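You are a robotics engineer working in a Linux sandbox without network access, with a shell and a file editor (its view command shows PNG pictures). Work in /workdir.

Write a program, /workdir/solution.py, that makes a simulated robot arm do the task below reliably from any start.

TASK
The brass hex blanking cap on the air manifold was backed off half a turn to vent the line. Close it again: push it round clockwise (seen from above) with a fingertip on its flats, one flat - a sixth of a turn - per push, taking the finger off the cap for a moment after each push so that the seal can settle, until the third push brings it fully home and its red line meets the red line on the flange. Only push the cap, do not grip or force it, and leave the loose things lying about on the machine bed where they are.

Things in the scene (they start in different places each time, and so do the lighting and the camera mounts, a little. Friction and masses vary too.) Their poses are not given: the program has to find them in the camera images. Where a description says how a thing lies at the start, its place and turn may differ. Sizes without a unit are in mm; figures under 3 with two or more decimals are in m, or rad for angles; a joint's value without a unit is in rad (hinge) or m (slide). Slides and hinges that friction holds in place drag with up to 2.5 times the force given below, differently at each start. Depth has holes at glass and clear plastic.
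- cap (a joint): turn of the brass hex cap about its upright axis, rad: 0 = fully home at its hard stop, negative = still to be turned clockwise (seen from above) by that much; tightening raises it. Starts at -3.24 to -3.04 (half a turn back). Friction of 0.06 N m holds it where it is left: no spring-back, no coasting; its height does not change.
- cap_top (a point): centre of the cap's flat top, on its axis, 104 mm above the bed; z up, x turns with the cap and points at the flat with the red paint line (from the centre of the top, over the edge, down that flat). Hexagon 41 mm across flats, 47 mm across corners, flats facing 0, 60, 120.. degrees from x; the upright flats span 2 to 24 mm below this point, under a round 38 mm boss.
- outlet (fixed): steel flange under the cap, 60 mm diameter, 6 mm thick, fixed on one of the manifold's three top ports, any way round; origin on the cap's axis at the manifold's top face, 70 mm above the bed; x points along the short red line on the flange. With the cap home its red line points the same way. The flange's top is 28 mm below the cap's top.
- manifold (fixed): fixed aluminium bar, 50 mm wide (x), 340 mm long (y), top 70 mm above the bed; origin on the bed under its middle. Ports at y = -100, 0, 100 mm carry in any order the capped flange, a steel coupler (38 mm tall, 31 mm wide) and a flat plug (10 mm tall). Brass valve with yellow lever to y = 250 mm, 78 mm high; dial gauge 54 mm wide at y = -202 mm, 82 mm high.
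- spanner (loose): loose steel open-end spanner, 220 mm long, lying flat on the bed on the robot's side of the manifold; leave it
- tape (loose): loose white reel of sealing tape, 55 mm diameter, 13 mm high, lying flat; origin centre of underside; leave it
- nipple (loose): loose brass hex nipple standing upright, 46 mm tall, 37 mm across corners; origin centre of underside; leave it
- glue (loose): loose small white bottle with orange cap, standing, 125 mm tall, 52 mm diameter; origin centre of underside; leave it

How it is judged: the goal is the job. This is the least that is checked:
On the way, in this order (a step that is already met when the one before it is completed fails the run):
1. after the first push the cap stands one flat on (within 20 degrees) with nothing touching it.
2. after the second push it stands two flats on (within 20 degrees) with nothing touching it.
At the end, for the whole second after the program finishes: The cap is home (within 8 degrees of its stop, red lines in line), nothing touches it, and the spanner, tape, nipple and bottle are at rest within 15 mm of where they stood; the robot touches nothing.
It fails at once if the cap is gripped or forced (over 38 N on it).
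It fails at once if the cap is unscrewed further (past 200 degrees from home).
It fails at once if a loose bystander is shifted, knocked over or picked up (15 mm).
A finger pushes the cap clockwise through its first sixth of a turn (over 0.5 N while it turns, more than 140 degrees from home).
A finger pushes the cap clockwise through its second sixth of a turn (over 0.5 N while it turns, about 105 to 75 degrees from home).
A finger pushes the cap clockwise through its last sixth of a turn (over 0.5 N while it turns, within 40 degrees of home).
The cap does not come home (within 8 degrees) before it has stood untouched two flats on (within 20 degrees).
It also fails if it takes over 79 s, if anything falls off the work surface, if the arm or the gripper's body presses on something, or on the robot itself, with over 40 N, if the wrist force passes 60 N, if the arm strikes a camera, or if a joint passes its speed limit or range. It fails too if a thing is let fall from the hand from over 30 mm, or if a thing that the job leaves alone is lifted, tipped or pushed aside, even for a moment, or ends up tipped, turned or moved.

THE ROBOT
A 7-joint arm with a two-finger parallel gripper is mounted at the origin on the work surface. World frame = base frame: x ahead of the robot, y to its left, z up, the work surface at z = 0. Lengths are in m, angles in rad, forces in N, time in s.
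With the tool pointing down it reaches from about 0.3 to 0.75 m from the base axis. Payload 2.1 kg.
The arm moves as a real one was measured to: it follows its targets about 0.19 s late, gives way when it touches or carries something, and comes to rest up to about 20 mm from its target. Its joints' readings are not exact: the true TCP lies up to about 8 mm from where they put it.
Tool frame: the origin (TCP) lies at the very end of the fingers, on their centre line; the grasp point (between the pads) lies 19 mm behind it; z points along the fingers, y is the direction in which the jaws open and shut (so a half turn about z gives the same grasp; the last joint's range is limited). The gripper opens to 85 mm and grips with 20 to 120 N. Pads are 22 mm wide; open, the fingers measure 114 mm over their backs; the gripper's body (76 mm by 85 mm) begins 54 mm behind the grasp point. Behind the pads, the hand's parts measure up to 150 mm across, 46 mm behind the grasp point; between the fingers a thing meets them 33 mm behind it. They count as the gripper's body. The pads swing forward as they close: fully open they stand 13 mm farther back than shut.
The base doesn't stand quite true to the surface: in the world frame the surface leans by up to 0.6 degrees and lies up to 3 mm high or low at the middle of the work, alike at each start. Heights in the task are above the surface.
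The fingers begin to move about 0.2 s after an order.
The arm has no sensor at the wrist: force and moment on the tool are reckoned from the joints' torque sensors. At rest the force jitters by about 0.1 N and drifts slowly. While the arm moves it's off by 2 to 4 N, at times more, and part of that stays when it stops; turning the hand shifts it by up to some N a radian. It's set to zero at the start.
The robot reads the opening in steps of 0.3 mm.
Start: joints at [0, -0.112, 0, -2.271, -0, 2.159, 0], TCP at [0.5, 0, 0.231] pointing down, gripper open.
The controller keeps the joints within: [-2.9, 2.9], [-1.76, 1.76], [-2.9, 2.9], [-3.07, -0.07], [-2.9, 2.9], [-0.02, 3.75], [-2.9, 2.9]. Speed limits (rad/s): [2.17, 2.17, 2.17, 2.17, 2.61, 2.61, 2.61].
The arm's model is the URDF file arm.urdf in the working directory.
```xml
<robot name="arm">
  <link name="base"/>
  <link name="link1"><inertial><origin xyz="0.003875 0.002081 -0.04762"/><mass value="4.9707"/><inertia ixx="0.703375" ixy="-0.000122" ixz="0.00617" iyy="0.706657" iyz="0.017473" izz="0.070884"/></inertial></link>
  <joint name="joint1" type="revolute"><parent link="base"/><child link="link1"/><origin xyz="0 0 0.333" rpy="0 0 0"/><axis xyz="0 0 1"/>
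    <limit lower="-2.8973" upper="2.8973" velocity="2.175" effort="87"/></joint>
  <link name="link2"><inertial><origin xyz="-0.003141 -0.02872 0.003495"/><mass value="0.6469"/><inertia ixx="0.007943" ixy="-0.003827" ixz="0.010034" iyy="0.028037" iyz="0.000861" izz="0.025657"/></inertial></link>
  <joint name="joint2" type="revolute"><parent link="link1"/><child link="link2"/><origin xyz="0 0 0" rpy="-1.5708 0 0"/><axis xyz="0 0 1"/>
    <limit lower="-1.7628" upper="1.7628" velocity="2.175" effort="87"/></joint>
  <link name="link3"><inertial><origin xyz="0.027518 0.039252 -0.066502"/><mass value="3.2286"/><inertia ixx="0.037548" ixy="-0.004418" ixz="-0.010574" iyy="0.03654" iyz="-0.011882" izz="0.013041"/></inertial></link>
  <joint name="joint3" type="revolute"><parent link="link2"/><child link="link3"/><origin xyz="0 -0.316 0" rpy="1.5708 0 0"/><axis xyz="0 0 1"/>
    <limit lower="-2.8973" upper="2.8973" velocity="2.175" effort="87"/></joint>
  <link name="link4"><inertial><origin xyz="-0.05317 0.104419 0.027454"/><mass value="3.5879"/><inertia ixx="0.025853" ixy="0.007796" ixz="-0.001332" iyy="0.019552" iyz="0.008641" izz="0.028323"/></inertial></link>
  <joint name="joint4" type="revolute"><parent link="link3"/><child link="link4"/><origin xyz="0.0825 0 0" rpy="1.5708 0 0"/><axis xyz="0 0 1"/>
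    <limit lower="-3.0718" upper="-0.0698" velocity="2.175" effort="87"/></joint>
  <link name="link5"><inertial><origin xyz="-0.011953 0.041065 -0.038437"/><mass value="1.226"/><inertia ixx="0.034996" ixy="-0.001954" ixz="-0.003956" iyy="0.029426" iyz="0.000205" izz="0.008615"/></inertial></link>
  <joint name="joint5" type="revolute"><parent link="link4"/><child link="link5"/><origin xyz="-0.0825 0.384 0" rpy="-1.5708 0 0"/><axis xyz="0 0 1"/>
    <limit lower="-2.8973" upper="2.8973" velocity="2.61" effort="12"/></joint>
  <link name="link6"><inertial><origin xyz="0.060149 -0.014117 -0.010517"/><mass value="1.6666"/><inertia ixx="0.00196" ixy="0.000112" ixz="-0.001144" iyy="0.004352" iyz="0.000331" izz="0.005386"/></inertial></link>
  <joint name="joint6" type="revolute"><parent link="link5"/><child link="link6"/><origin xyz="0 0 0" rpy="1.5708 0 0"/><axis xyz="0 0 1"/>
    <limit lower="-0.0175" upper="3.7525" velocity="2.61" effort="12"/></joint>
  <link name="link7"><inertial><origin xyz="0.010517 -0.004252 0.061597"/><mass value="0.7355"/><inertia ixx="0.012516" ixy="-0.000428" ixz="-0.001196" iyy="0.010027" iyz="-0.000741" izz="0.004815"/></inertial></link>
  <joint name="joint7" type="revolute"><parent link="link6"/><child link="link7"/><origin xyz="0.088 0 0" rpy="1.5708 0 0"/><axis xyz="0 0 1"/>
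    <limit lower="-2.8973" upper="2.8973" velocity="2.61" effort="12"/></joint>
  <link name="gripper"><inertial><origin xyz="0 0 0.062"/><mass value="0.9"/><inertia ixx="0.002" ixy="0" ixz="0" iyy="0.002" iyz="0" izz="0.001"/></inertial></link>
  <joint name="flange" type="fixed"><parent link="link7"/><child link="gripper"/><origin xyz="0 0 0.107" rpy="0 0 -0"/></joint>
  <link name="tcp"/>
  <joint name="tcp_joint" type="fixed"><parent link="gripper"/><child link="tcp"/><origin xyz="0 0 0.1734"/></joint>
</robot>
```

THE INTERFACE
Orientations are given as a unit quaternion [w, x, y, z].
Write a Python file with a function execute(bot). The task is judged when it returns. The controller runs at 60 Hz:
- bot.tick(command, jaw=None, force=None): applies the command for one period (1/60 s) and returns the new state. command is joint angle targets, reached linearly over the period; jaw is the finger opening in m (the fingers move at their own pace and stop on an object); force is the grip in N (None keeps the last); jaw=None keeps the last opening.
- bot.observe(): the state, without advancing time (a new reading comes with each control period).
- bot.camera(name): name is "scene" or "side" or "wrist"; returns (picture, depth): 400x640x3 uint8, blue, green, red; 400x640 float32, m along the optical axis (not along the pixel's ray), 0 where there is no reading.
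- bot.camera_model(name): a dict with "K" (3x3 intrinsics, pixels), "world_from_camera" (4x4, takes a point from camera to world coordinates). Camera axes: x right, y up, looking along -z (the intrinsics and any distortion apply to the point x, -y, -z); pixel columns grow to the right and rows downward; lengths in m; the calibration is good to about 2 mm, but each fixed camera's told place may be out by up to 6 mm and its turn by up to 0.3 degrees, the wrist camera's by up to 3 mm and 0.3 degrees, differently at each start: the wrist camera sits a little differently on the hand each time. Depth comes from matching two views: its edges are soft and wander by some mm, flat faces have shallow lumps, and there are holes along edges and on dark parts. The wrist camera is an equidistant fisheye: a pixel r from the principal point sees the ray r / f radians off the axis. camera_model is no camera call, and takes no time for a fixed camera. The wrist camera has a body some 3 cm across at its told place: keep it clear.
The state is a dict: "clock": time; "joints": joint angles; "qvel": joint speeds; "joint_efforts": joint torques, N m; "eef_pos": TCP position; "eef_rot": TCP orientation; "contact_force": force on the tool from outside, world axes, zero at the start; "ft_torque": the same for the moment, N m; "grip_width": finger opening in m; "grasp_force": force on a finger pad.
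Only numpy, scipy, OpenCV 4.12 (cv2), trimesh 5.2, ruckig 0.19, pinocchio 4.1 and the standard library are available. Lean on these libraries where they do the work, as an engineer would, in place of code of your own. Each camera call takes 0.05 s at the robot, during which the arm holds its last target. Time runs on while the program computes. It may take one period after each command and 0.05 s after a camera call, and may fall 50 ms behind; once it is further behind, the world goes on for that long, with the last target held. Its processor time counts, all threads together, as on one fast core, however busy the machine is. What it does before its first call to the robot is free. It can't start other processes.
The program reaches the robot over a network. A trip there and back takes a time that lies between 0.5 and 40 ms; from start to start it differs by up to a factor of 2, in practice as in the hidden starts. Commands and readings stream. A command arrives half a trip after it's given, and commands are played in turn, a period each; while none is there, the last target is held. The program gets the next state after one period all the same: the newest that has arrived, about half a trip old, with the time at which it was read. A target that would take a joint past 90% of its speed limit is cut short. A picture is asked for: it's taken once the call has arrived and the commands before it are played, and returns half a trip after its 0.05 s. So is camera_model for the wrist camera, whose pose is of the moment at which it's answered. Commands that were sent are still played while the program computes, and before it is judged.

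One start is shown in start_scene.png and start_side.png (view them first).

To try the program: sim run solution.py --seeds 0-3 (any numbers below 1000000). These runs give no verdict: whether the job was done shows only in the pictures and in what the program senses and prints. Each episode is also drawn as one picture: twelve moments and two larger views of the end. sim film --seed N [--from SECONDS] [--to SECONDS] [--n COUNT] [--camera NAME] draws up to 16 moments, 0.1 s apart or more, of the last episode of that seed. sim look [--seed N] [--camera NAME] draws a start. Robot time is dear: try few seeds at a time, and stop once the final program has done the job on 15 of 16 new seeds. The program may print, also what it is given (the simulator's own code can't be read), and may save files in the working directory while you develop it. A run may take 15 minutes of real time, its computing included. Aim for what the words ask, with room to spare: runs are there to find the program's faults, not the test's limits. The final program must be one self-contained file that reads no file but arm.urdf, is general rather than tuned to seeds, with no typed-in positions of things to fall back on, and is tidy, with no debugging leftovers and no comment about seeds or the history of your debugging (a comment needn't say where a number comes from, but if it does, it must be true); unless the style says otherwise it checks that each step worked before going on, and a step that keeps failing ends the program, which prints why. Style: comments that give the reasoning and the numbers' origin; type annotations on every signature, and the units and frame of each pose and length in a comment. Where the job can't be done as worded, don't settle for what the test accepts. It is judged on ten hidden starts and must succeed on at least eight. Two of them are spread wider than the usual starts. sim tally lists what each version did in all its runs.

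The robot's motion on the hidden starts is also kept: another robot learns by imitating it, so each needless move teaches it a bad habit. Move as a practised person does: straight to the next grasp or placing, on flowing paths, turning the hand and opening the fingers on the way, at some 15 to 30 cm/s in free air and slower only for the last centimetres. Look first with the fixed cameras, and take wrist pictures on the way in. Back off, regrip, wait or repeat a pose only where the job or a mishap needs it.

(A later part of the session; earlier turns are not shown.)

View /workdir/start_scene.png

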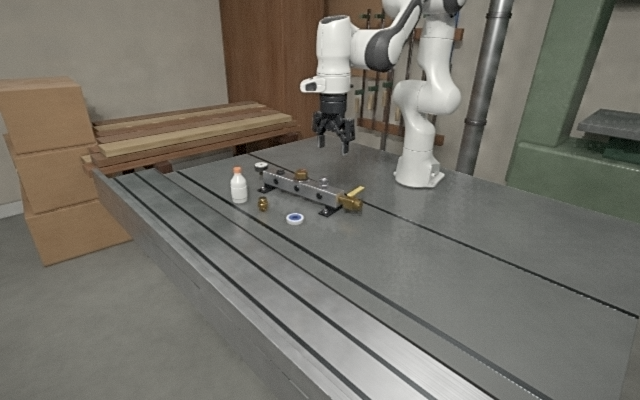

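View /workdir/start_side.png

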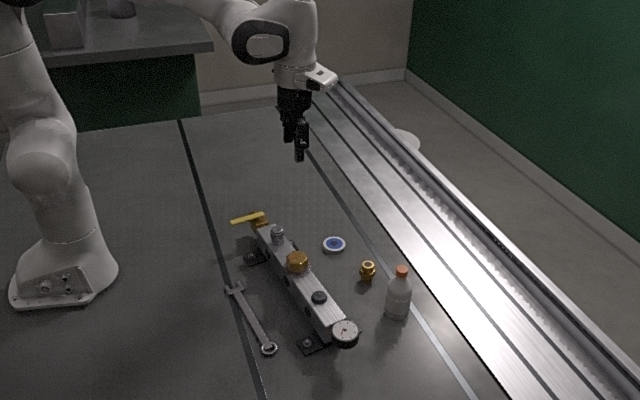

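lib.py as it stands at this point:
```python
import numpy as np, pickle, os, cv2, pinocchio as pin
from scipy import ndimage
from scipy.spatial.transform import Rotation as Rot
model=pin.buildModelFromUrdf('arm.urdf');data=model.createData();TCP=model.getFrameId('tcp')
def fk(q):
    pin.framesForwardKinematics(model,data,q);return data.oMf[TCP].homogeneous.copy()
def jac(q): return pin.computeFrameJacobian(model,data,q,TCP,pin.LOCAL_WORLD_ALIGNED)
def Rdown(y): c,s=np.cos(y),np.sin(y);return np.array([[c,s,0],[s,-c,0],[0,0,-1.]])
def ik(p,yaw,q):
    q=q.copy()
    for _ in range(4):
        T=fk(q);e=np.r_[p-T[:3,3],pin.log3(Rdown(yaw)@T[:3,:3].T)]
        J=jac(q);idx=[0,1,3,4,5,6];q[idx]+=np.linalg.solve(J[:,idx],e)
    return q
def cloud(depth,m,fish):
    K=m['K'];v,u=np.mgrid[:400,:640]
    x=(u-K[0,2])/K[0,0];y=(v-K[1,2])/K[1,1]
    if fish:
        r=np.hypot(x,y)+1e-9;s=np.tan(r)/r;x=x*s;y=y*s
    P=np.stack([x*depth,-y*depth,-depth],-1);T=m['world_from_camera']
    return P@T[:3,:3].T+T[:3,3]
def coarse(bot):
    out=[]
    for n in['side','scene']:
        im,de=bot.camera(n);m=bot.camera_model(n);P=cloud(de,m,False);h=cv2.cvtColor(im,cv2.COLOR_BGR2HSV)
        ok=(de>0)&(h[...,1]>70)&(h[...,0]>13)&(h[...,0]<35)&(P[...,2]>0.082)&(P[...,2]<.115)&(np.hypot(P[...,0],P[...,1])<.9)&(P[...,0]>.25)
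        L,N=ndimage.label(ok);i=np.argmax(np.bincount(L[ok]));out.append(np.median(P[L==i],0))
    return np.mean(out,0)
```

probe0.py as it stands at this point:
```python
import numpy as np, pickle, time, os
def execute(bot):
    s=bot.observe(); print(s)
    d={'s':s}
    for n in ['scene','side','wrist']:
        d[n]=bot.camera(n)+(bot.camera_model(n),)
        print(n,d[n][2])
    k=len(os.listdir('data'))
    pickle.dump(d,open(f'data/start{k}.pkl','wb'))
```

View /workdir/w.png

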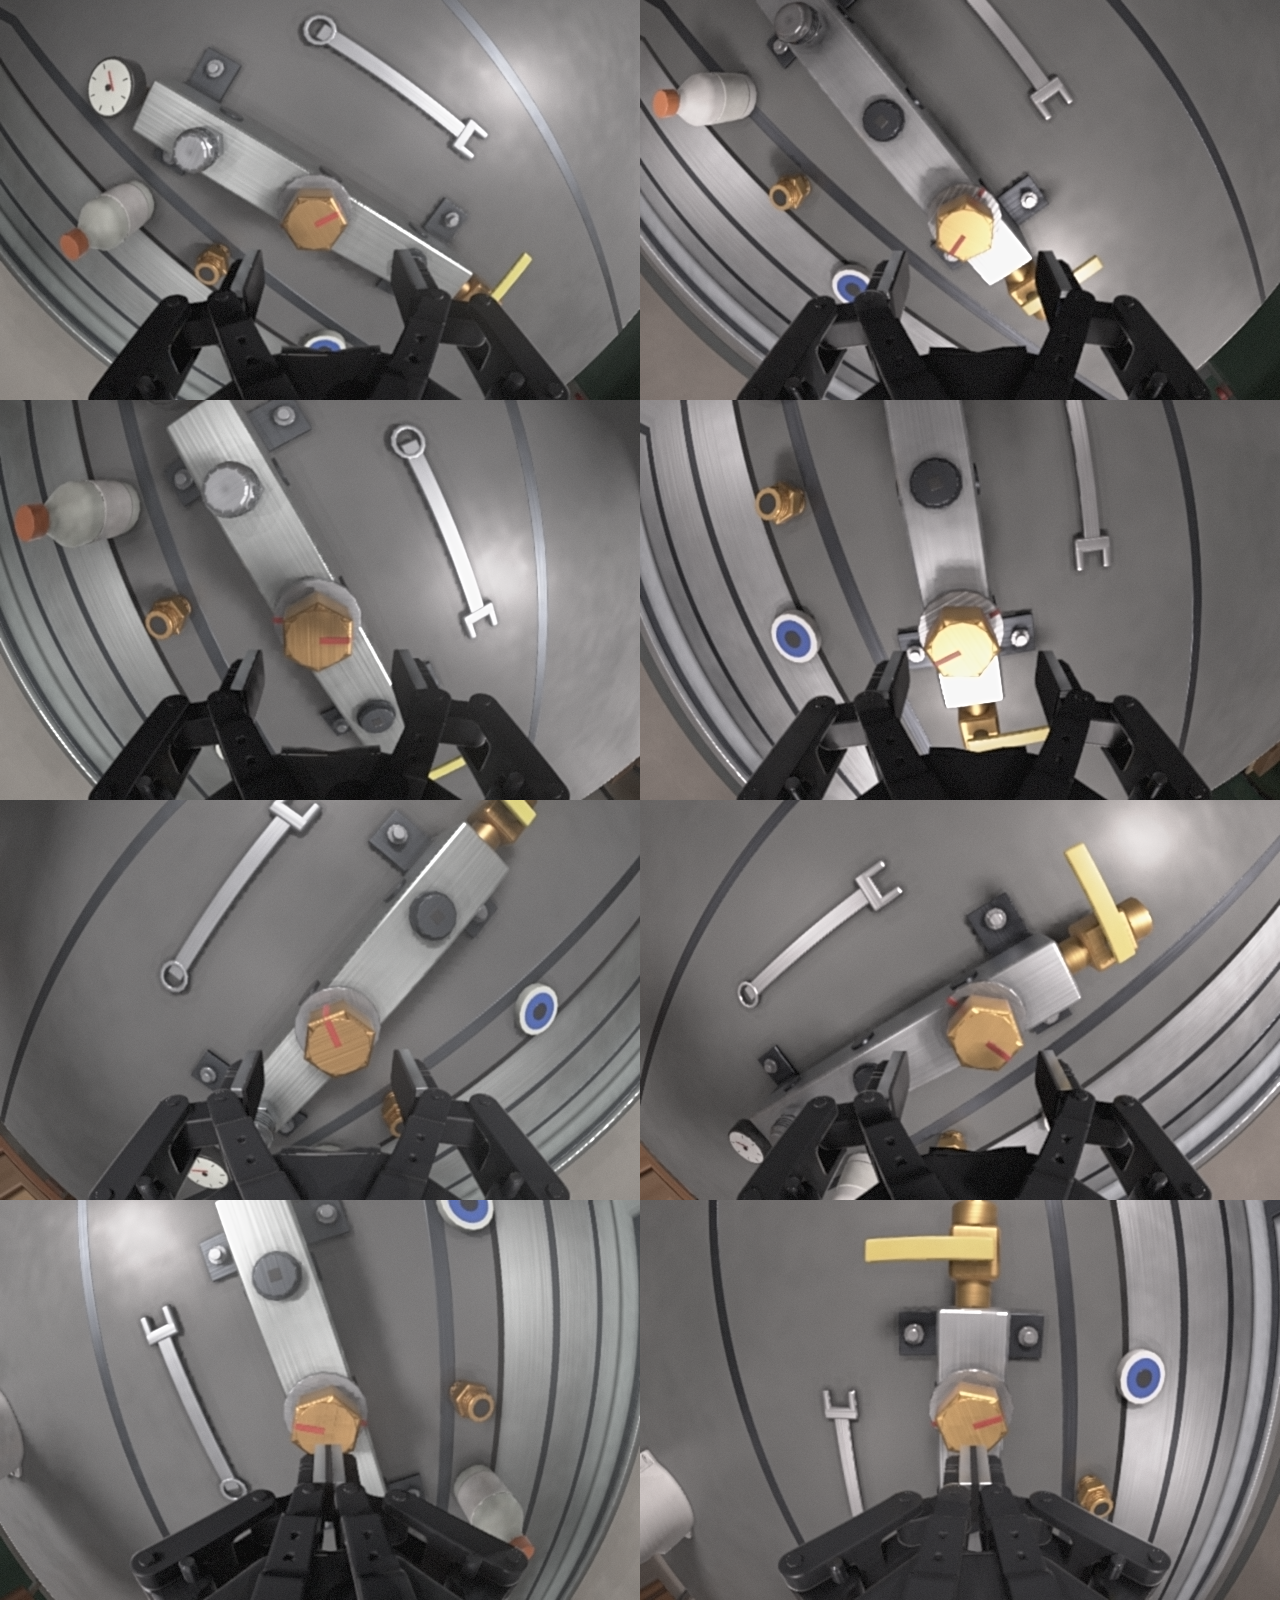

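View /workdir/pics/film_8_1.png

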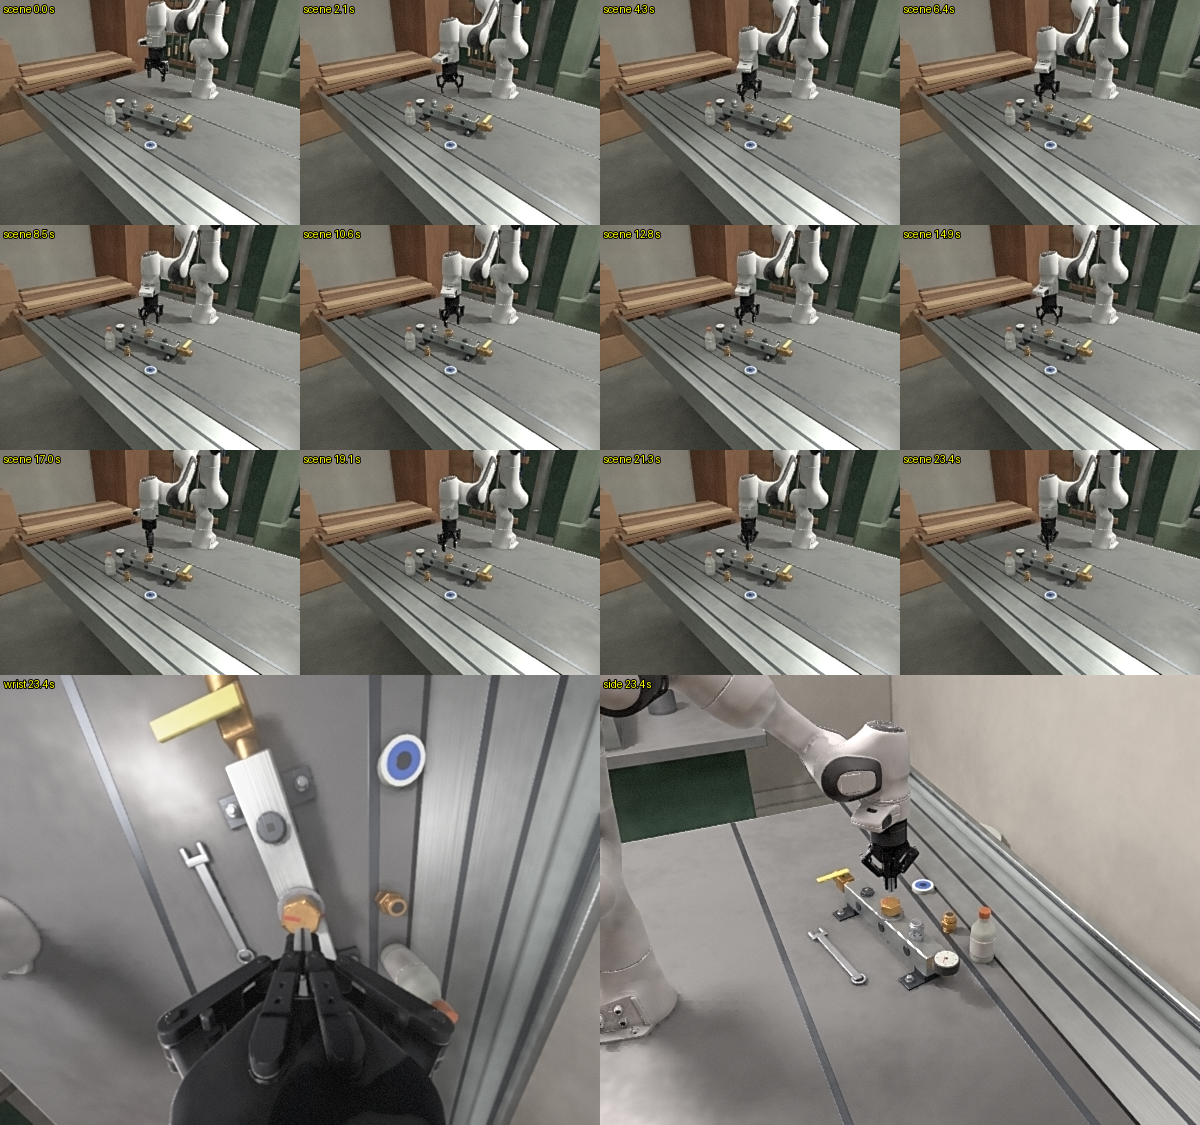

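```bash
cd /workdir; cat > fit.py <<'E'
from lib import *
from scipy.optimize import least_squares
from scipy.signal import savgol_filter
np.set_printoptions(precision=3,suppress=True,linewidth=200)
for f in (6,7):
    log,pics=pickle.load(open(f'data/p1_{f}.pkl','rb'))
    for p in pics[:3]: print((np.linalg.inv(fk(p[5]['joints']))@p[2]['world_from_camera'])[:3].ravel().round(5).tolist())
    t=np.array([l[2]['clock'] for l in log]);print(np.unique(np.diff(t).round(4),return_counts=True))
    Q=np.array([l[2]['joints'] for l in log]);V=np.array([l[2]['qvel'] for l in log]);C=np.array([l[0] for l in log])
    A=savgol_filter(V,9,2,deriv=1,delta=1/60,axis=0)
    for d in range(0,7):
        rows=[];y=[]
        for i in range(10,len(t)):
            J=jac(Q[i]);e=C[i-d]-Q[i];M=pin.crba(model,data,Q[i]);M=np.triu(M)+np.triu(M,1).T
            Kq=np.array([40,30,50,25,35,25,10.]);Dq=np.array([4,6,5,5,3,2,1.])
            for j in (0,1,3,5,6):
                if abs(V[i,j])<.02: continue
                o=np.eye(7)[j]
                rows.append(np.r_[Kq[j]*e[j],(J[:3].T@J[:3]@e)[j],(J[3:].T@J[3:]@e)[j],-(J[:3].T@J[:3]@V[i])[j],-(J[3:].T@J[3:]@V[i])[j],-o*V[i,j],-o*np.sign(V[i,j]),o,-o*A[i,j]]);y.append((M@A[i])[j])
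        R=np.array(rows);y=np.array(y)
        x=np.linalg.lstsq(R[:,1:],y-R[:,0],rcond=None)[0]
        print(d,np.std(R[:,1:]@x-y+R[:,0]).round(4),x[:4],x[4:11],x[11:18],x[18:25],x[25:])
L=[]
for f in (6,7):
    log,pics=pickle.load(open(f'data/p1_{f}.pkl','rb'))
    L.append(np.hstack([cv2.resize(pics[i][0][170:310,240:420],None,fx=3,fy=3,interpolation=cv2.INTER_CUBIC) for i in (1,8,10)]))
cv2.imwrite('w.png',np.vstack(L))
E
python fit.py
```

View /workdir/w.png

```text
[-0.00016, -0.94826, -0.31748, -0.08055, -1.0, 0.00043, -0.00078, 0.00429, 0.00087, 0.31748, -0.94826, -0.14317]
[-0.00017, -0.94826, -0.31748, -0.08055, -1.0, 0.00043, -0.00077, 0.00429, 0.00087, 0.31748, -0.94826, -0.14317]
[-0.00016, -0.94826, -0.31748, -0.08055, -1.0, 0.00043, -0.00077, 0.00429, 0.00087, 0.31748, -0.94826, -0.14317]
(array([0.017, 0.017, 0.075, 0.083, 0.083]), array([416, 831,   2,   6,   4]))
0 0.1217 [133.67    1.252  11.705   1.364] [ 7.209  7.725 -0.     7.397  0.     4.676  0.61 ] [ 0.517  0.528 -0.     0.691  0.     0.276  0.32 ] [ 0.032  0.931  0.    -0.228  0.    -0.276 -0.058] [-0.261 -0.076  0.     0.679  0.     0.362  0.138]
1 0.1092 [147.08    3.068  12.67    1.272] [6.813 7.446 0.    7.235 0.    4.386 0.866] [ 0.514  0.537 -0.     0.69  -0.     0.297  0.322] [ 0.018  1.023  0.    -0.314  0.    -0.297 -0.06 ] [-0.3   -0.147  0.     0.609  0.     0.302  0.124]
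2 0.099 [160.329   4.204  13.498   1.065] [6.403 7.121 0.    7.07  0.    4.106 1.075] [ 0.511  0.542 -0.     0.69   0.     0.311  0.311] [ 0.002  1.102  0.    -0.389  0.    -0.311 -0.059] [-0.364 -0.231  0.     0.53   0.     0.248  0.098]
3 0.0917 [172.539   4.731  13.951   0.813] [ 5.984  6.764  0.     6.902 -0.     3.828  1.2  ] [ 0.506  0.543 -0.     0.688 -0.     0.317  0.294] [-0.013  1.166  0.    -0.451  0.    -0.317 -0.056] [-0.457 -0.329  0.     0.441  0.     0.2    0.066]
4 0.0877 [182.305   5.003  13.718   0.598] [5.564 6.393 0.    6.719 0.    3.52  1.228] [ 0.494  0.54  -0.     0.682  0.     0.321  0.281] [-0.027  1.216  0.    -0.5    0.    -0.321 -0.055] [-0.57  -0.437  0.     0.341  0.     0.155  0.035]
5 0.0868 [188.277   5.32   12.608   0.465] [ 5.155  6.023 -0.     6.51  -0.     3.159  1.157] [ 0.474  0.534  0.     0.67  -0.     0.324  0.277] [-0.04   1.252 -0.    -0.536  0.    -0.324 -0.054] [-0.693 -0.555  0.     0.234  0.     0.115  0.006]
6 0.0886 [189.622   5.785  10.62    0.425] [ 4.766  5.658 -0.     6.268  0.     2.736  0.985] [0.445 0.525 0.    0.651 0.    0.328 0.283] [-0.051  1.272  0.    -0.557  0.    -0.328 -0.056] [-0.818 -0.68   0.     0.125  0.     0.077 -0.019]
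[-0.00017, -0.94826, -0.31748, -0.08055, -1.0, 0.00044, -0.00077, 0.00429, 0.00087, 0.31748, -0.94826, -0.14317]
[-0.00017, -0.94826, -0.31748, -0.08055, -1.0, 0.00043, -0.00077, 0.00429, 0.00087, 0.31748, -0.94826, -0.14317]
[-0.00017, -0.94826, -0.31748, -0.08055, -1.0, 0.00044, -0.00077, 0.00429, 0.00087, 0.31748, -0.94826, -0.14317]
(array([0.017, 0.017, 0.067, 0.067, 0.075]), array([416, 831,   1,   2,   9]))
0 0.1259 [132.447   2.79   10.336   0.854] [ 8.018  7.322  0.     6.442 -0.     5.296  1.31 ] [ 0.488  0.569 -0.     0.828 -0.     0.638  0.308] [-0.051  0.957  0.    -0.249 -0.     0.092 -0.094] [-0.075 -0.122  0.     0.75   0.     0.298  0.139]
1 0.1131 [150.359   4.658  12.326   1.07 ] [ 7.4    6.95  -0.     6.247  0.     4.981  1.229] [ 0.483  0.587  0.     0.819 -0.     0.676  0.318] [-0.064  1.068  0.    -0.346  0.     0.078 -0.087] [-0.144 -0.175  0.     0.642  0.     0.236  0.12 ]
2 0.1031 [169.301   6.268  14.254   1.188] [ 6.646  6.553  0.     6.014 -0.     4.64   1.146] [ 0.483  0.605 -0.     0.813 -0.     0.709  0.324] [-0.078  1.183 -0.    -0.442 -0.     0.065 -0.079] [-0.245 -0.233  0.     0.532  0.     0.179  0.093]
3 0.0967 [188.299   7.578  15.872   1.214] [ 5.77   6.137  0.     5.74  -0.     4.268  1.055] [ 0.486  0.622 -0.     0.809 -0.     0.736  0.327] [-0.089  1.294  0.    -0.535  0.     0.053 -0.072] [-0.371 -0.299  0.     0.42   0.     0.127  0.06 ]
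4 0.0946 [205.496   8.639  16.791   1.172] [4.817 5.713 0.    5.42  0.    3.856 0.948] [0.491 0.637 0.    0.805 0.    0.757 0.333] [-0.1    1.395 -0.    -0.617  0.     0.041 -0.068] [-0.517 -0.377  0.     0.307  0.     0.083  0.026]
5 0.0969 [218.028   9.494  16.557   1.083] [3.859 5.293 0.    5.049 0.    3.394 0.819] [ 0.493  0.646  0.     0.8   -0.     0.772  0.342] [-0.108  1.473  0.    -0.679  0.     0.032 -0.067] [-0.675 -0.468  0.     0.197  0.     0.045 -0.008]
6 0.103 [222.271  10.118  14.785   0.959] [ 2.981  4.89   0.     4.62  -0.     2.877  0.664] [ 0.489  0.644  0.     0.792 -0.     0.778  0.356] [-0.112  1.511  0.    -0.706  0.     0.026 -0.069] [-0.841 -0.577  0.     0.095  0.     0.013 -0.039]
```

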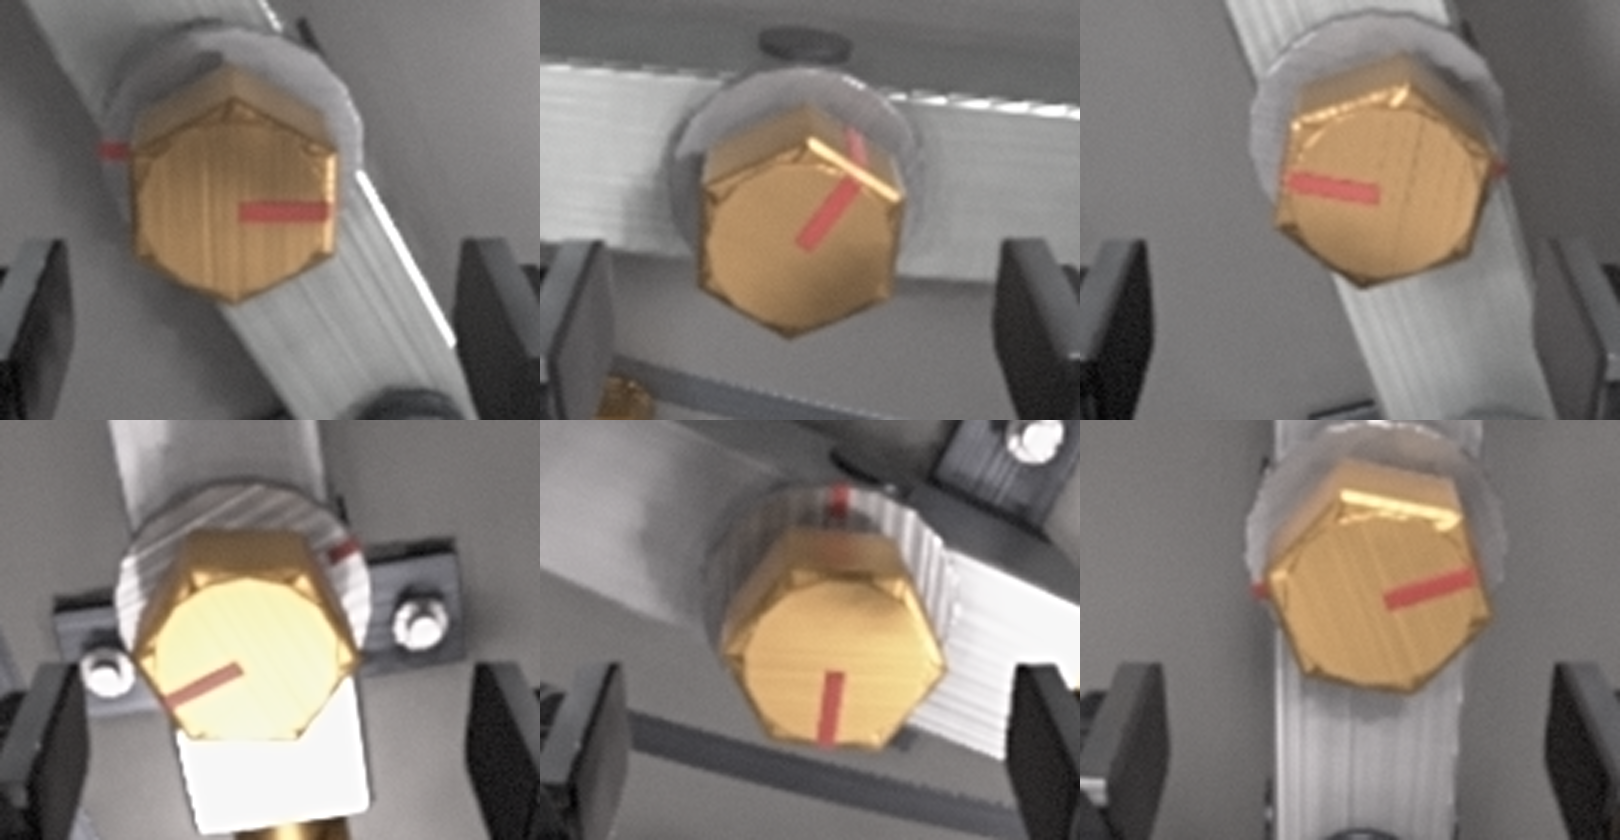

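```bash
cd /workdir; cat > vis.py <<'E'
from __future__ import annotations

from dataclasses import dataclass
from typing import Any, Callable

import cv2
import numpy as np
import pinocchio as pin
import ruckig
from scipy.optimize import least_squares

# Sizes from the task description, m. "Depths" are measured down from the cap's top.
CAP_HEIGHT = 0.104               # cap's top above the bed
APOTHEM = 0.0205                 # axis to flat
CORNER_RADIUS = APOTHEM / np.cos(np.pi / 6)
FLAT_DEPTHS = (0.002, 0.024)     # upper and lower edge of the flats
FLANGE_DEPTH = 0.028             # flange's top face
FLAT = np.pi / 3                 # one flat, rad


class Failure(Exception):
    """A step that keeps failing; the message says why."""


def wrap(angle: float | np.ndarray, period: float = 2 * np.pi) -> float | np.ndarray:
    """The angle (rad) brought within half a period of zero."""
    return (angle + period / 2) % period - period / 2


def heading(angle: float | np.ndarray) -> np.ndarray:
    """Level unit vector(s), world frame, at the angle (rad) anticlockwise from world x."""
    return np.stack([np.cos(angle), np.sin(angle), np.zeros_like(angle)], axis=-1)


# ---------------------------------------------------------------------------- vision

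@dataclass
class View:
    """One picture with the camera's calibration."""
    colour: np.ndarray           # blue, green, red
    depth: np.ndarray            # m along the optical axis, 0 = no reading
    intrinsics: np.ndarray       # 3x3, pixels
    pose: np.ndarray             # 4x4 world from camera, m
    fisheye: bool

    def to_plane(self, pixels: np.ndarray) -> np.ndarray:
        """Pixels (column, row) to the undistorted image plane at unit depth (right, down)."""
        plane = (pixels - self.intrinsics[:2, 2]) / self.intrinsics[0, 0]
        if self.fisheye:
            off_axis = np.linalg.norm(plane, axis=-1, keepdims=True) + 1e-9
            plane = plane * np.tan(off_axis) / off_axis
        return plane

    def project_to_plane(self, points: np.ndarray) -> np.ndarray:
        """World points (m) to the undistorted image plane."""
        local = (points - self.pose[:3, 3]) @ self.pose[:3, :3] * [1, -1, -1]
        return local[..., :2] / local[..., 2:]

    def project(self, points: np.ndarray) -> np.ndarray:
        """World points (m) to pixels (column, row)."""
        plane = self.project_to_plane(points)
        if self.fisheye:
            radius = np.linalg.norm(plane, axis=-1, keepdims=True) + 1e-9
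            plane = plane * np.arctan(radius) / radius
        return plane * self.intrinsics[0, 0] + self.intrinsics[:2, 2]

    def points(self, pixels: np.ndarray) -> np.ndarray:
        """World points (m) seen at those of the whole pixels (column, row) that have a depth."""
        depth = self.depth[pixels[:, 1], pixels[:, 0]]
        pixels, depth = pixels[depth > 0], depth[depth > 0, None]
        local = np.hstack([self.to_plane(pixels) * depth, depth]) * [1, -1, -1]
        return local @ self.pose[:3, :3].T + self.pose[:3, 3]

    def redness(self, points: np.ndarray) -> np.ndarray:
        """Red paint score at a 2-D grid of world points (m): paint 50-110, brass and steel near or below 0."""
        pixels = self.project(points).astype(np.float32)
        blue, green, red = cv2.split(cv2.remap(self.colour, pixels, None, cv2.INTER_LINEAR).astype(float))
        return (red - green) - np.abs(green - blue)


@dataclass
class Cap:
    """The cap's pose in the world frame."""
    top: np.ndarray              # centre of the top face, m
    line: float                  # direction of the red line, rad anticlockwise from world x


def locate_roughly(view: View) -> np.ndarray | None:
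    """Centre of the cap's top (world, m, good to some 15 mm) from a fixed camera, or None."""
    # Hues of 13-35 keep brass (16-20) and drop the bottle's orange cap (9-11). Of the brass
    # things only the cap stands above 82 mm, so the densest cluster up there is the cap.
    brass = cv2.inRange(cv2.cvtColor(view.colour, cv2.COLOR_BGR2HSV), (13, 60, 40), (35, 255, 255))
    points = view.points(np.argwhere(brass)[:, ::-1])
    reach = np.linalg.norm(points[:, :2], axis=1)
    points = points[(points[:, 2] > 0.082) & (points[:, 2] < 0.118) & (points[:, 0] > 0.2) & (reach < 0.85)]
    if len(points) < 20:
        return None
    near = cdist(points[:, :2], points[:, :2]) < CORNER_RADIUS + 0.005
    cluster = points[near[np.argmax(near.sum(axis=1))]]
    return np.append(np.median(cluster[:, :2], axis=0), CAP_HEIGHT) if len(cluster) >= 20 else None


def outside_silhouette(view: View, cap: Cap, plane_points: np.ndarray) -> np.ndarray:
    """How far (about pixels) points of the image plane lie outside the outline of the cap's hexagon."""
    ring = cap.top + CORNER_RADIUS * heading(cap.line + FLAT * (np.arange(6) + 0.5))
    corners = view.project_to_plane(np.vstack([ring - [0, 0, depth] for depth in FLAT_DEPTHS]))
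    hull = corners[cv2.convexHull(corners.astype(np.float32), returnPoints=False).ravel()]
    edges = np.roll(hull, -1, axis=0) - hull
    normals = edges[:, ::-1] * [1, -1] / np.linalg.norm(edges, axis=1, keepdims=True)
    return (plane_points @ normals.T - (normals * hull).sum(axis=1)).max(axis=-1) * view.intrinsics[0, 0]


def brass_outline(view: View, top: np.ndarray) -> np.ndarray | None:
    """Outline pixels (column, row) of the brass patch that lies nearest to the world point top (m)."""
    blue, _, red = cv2.split(view.colour.astype(np.float32))
    # Brass and red paint both have much more red than blue; steel, the bed and the fingers are
    # grey. Where glare clips the red channel the difference shrinks, hence the threshold's ceiling.
    warm = red - blue > np.clip(0.15 * (red + blue), 16, 42)
    contours, _ = cv2.findContours(warm.astype(np.uint8), cv2.RETR_EXTERNAL, cv2.CHAIN_APPROX_NONE)
    large = [c for c in contours if cv2.contourArea(cv2.convexHull(c)) > 600]
    if not large:
        return None
    centre = tuple(view.project(top))
    return max(large, key=lambda c: cv2.pointPolygonTest(cv2.convexHull(c), centre, True))[:, 0]


def top_line_direction(view: View, top: np.ndarray) -> float | None:
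    """Direction (rad, world) of the red line on the top face centred at top (world, m), or None."""
    angles = np.radians(np.arange(0, 360, 3))
    radii = np.linspace(0.006, 0.016, 8)
    score = view.redness(top + radii[:, None, None] * heading(angles)).mean(axis=0)
    score -= np.median(score)
    if score.max() < 20:
        return None
    mean = np.maximum(score - score.max() / 2, 0) @ heading(angles)
    return float(np.arctan2(mean[1], mean[0]))


def measure_cap(view: View, rough_top: np.ndarray) -> Cap | None:
    """The cap's pose from a wrist picture, given its top to some 2 cm (world, m); None if unclear."""
    outline = brass_outline(view, rough_top)
    if outline is None:
        return None
    patch = np.zeros(view.depth.shape, np.uint8)
    cv2.fillConvexPoly(patch, cv2.convexHull(outline), 1)
    points = view.points(cv2.findNonZero(patch)[:, 0])
    points = points[(np.abs(points[:, 2] - rough_top[2]) < 0.02)
                    & (np.linalg.norm(points[:, :2] - rough_top[:2], axis=1) < 0.05)]
    if len(points) < 200:
        return None
    # The top face is most of the patch and its highest part: it gives the height and a first centre.
    face = points[np.abs(points[:, 2] - np.percentile(points[:, 2], 70)) < 0.003]
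    top = np.median(face, axis=0)
    plane_points = view.to_plane(outline[::2])

    def misfit(x: np.ndarray) -> np.ndarray:
        """Outline errors (pixels) for x = (world x, world y in m, direction of a flat in rad)."""
        return outside_silhouette(view, Cap(np.append(x[:2], top[2]), x[2]), plane_points)

    # The robust loss ignores stretches of the outline that a finger, glare or the flange's line distort.
    turn = min(np.arange(6) * FLAT / 6, key=lambda a: np.abs(misfit(np.append(top[:2], a))).mean())
    fit = least_squares(misfit, np.append(top[:2], turn), loss="cauchy", f_scale=1.0,
                        x_scale=[0.001, 0.001, 0.05], diff_step=1e-4, ftol=1e-3, max_nfev=20)
    top[:2] = fit.x[:2]
    line = top_line_direction(view, top)
    if line is None or np.mean(np.abs(fit.fun) < 2.0) < 0.55:
        return None
    # The hexagon gives the precise angle, the red line says which flat; they must agree.
    correction = wrap(fit.x[2] - line, FLAT)
    return Cap(top, line + correction) if abs(correction) < np.radians(12) else None


def measure_flange_line(view: View, cap: Cap, expected: float) -> float | None:
    """Direction (rad, world) of the flange's red line near the expected one, or None if it is hidden."""
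    angles = expected + np.radians(np.arange(-30, 31))
    radii = np.linspace(0.025, 0.029, 5)          # between the cap's corners and the flange's rim
    grid = cap.top - [0, 0, FLANGE_DEPTH] + radii[:, None, None] * heading(angles)
    clear = outside_silhouette(view, cap, view.project_to_plane(grid)) > 1.5
    found = []
    for score, seen in zip(view.redness(grid), clear):
        peak = int(np.argmax(score * seen))
        # The line is some 8 degrees wide; partly hidden it would give a biased direction.
        if 9 <= peak < len(angles) - 9 and seen[peak - 9:peak + 10].all():
            score = score[peak - 9:peak + 10] - max(score[peak - 9], score[peak + 9])
            if score[9] > 20:
                found.append(np.average(angles[peak - 9:peak + 10], weights=np.maximum(score - score[9] / 3, 0)))
    return float(np.median(found)) if len(found) >= 2 else None
E
sed -i 's/^from scipy.optimize import least_squares/&\nfrom scipy.spatial.distance import cdist/' vis.py
cat > tv.py <<'E'
from vis import *
import pickle,time
np.set_printoptions(precision=4,suppress=True,linewidth=200)
def V(p,f=True): return View(p[0],p[1],p[2]['K'],p[2]['world_from_camera'],f)
def draw(v,c,fl=None,rough=None):
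    ctr=v.project(c.top if c else rough).astype(int);S=3
    im=cv2.resize(cv2.getRectSubPix(v.colour,(120,120),tuple(map(float,ctr+.5))),None,fx=S,fy=S,interpolation=cv2.INTER_CUBIC)
    P=lambda p:((v.project(p)-ctr+59.5)*S-.5).round().astype(np.int32)
    if c:
        ring=c.top+CORNER_RADIUS*heading(c.line+FLAT*(np.arange(6)+.5))
        for d in FLAT_DEPTHS: cv2.polylines(im,[P(ring-[0,0,d])],True,(0,255,0),1)
        cv2.polylines(im,[P(np.array([c.top,c.top+.02*heading(c.line)]))],False,(255,0,0),1)
        if fl is not None: cv2.polylines(im,[P(c.top-[0,0,.028]+np.array([[.024],[.034]])*heading(fl))],False,(255,255,0),1)
    return im
def sheet(L,n=5,name='w.png'):
    L=L+[L[0]*0]*(-len(L)%n);cv2.imwrite(name,np.vstack([np.hstack(L[i:i+n]) for i in range(0,len(L),n)]))
if __name__=='__main__':
  L=[]
  def one(v,r):
    t=time.process_time();c=measure_cap(v,r);fl=measure_flange_line(v,c,c.line+np.pi) if c else None;t=time.process_time()-t
    print(c and (c.top,np.degrees(c.line).round(1)),fl and np.degrees(fl-c.line).round(1),round(t,3));L.append(draw(v,c,fl,r));return c
  for k in range(6):
    d=pickle.load(open(f'data/start{k}.pkl','rb'))
    r=[locate_roughly(V(d[n],False)) for n in('side','scene')];print(r);one(V(d['wrist']),np.mean(r,0))
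  for f,r in ((6,[.545,-.005,.104]),(7,[.565,.136,.104])):
    for p in pickle.load(open(f'data/p1_{f}.pkl','rb'))[1]: one(V(p),np.array(r))
  sheet(L[:7]+L[14:19]+L[19:21]+L[26:])
E
OMP_NUM_THREADS=1 python tv.py
```

View /workdir/w.png

```text
[array([ 0.5388, -0.0089,  0.104 ]), array([0.5493, 0.0007, 0.104 ])]
(array([ 0.5505, -0.0073,  0.1111]), np.float64(157.7)) None 0.04
[array([0.6742, 0.1389, 0.104 ]), array([0.6872, 0.1564, 0.104 ])]
None None 0.008
[array([0.5627, 0.127 , 0.104 ]), array([0.5657, 0.1482, 0.104 ])]
(array([0.5733, 0.1388, 0.1085]), np.float64(12.8)) None 0.015
[array([ 0.5554, -0.1063,  0.104 ]), array([ 0.5644, -0.0975,  0.104 ])]
None None 0.023
[array([0.5408, 0.0756, 0.104 ]), array([0.5624, 0.086 , 0.104 ])]
(array([0.5541, 0.0849, 0.1052]), np.float64(11.1)) 183.7 0.013
[array([ 0.6237, -0.0116,  0.104 ]), array([0.6426, 0.0121, 0.104 ])]
(array([0.6426, 0.0038, 0.1078]), np.float64(26.8)) 192.0 0.089
None None 0.529
(array([ 0.5501, -0.0039,  0.1099]), np.float64(163.8)) 177.7 0.018
None None 0.016
(array([ 0.5499, -0.0038,  0.11  ]), np.float64(165.3)) 176.6 0.017
None None 0.118
(array([ 0.5506, -0.0039,  0.1101]), np.float64(164.8)) 176.9 0.019
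(array([ 0.5502, -0.0019,  0.11  ]), np.float64(165.9)) 170.9 0.062
None None 0.061
(array([ 0.5494, -0.0071,  0.11  ]), np.float64(162.9)) None 0.067
(array([ 0.5475, -0.0075,  0.11  ]), np.float64(162.9)) None 0.065
(array([ 0.5449, -0.0059,  0.11  ]), np.float64(163.4)) None 0.061
(array([ 0.5448, -0.0061,  0.11  ]), np.float64(163.8)) None 0.057
None None 0.05
(array([0.573 , 0.1425, 0.1084]), np.float64(10.9)) 183.8 0.624
None None 0.019
(array([0.5705, 0.144 , 0.1081]), np.float64(10.4)) 186.5 0.11
None None 0.021
None None 0.021
(array([0.5716, 0.1441, 0.1083]), np.float64(12.0)) 183.8 0.118
None None 0.023
None None 0.021
(array([0.5734, 0.1414, 0.1082]), np.float64(10.2)) 184.9 0.054
(array([0.573 , 0.1379, 0.1082]), np.float64(14.6)) 180.2 0.06
(array([0.5701, 0.1357, 0.1083]), np.float64(13.1)) 180.3 0.055
(array([0.5702, 0.1356, 0.1083]), np.float64(12.9)) 180.2 0.061
(array([0.5704, 0.1351, 0.1083]), np.float64(13.6)) 178.7 0.06
```

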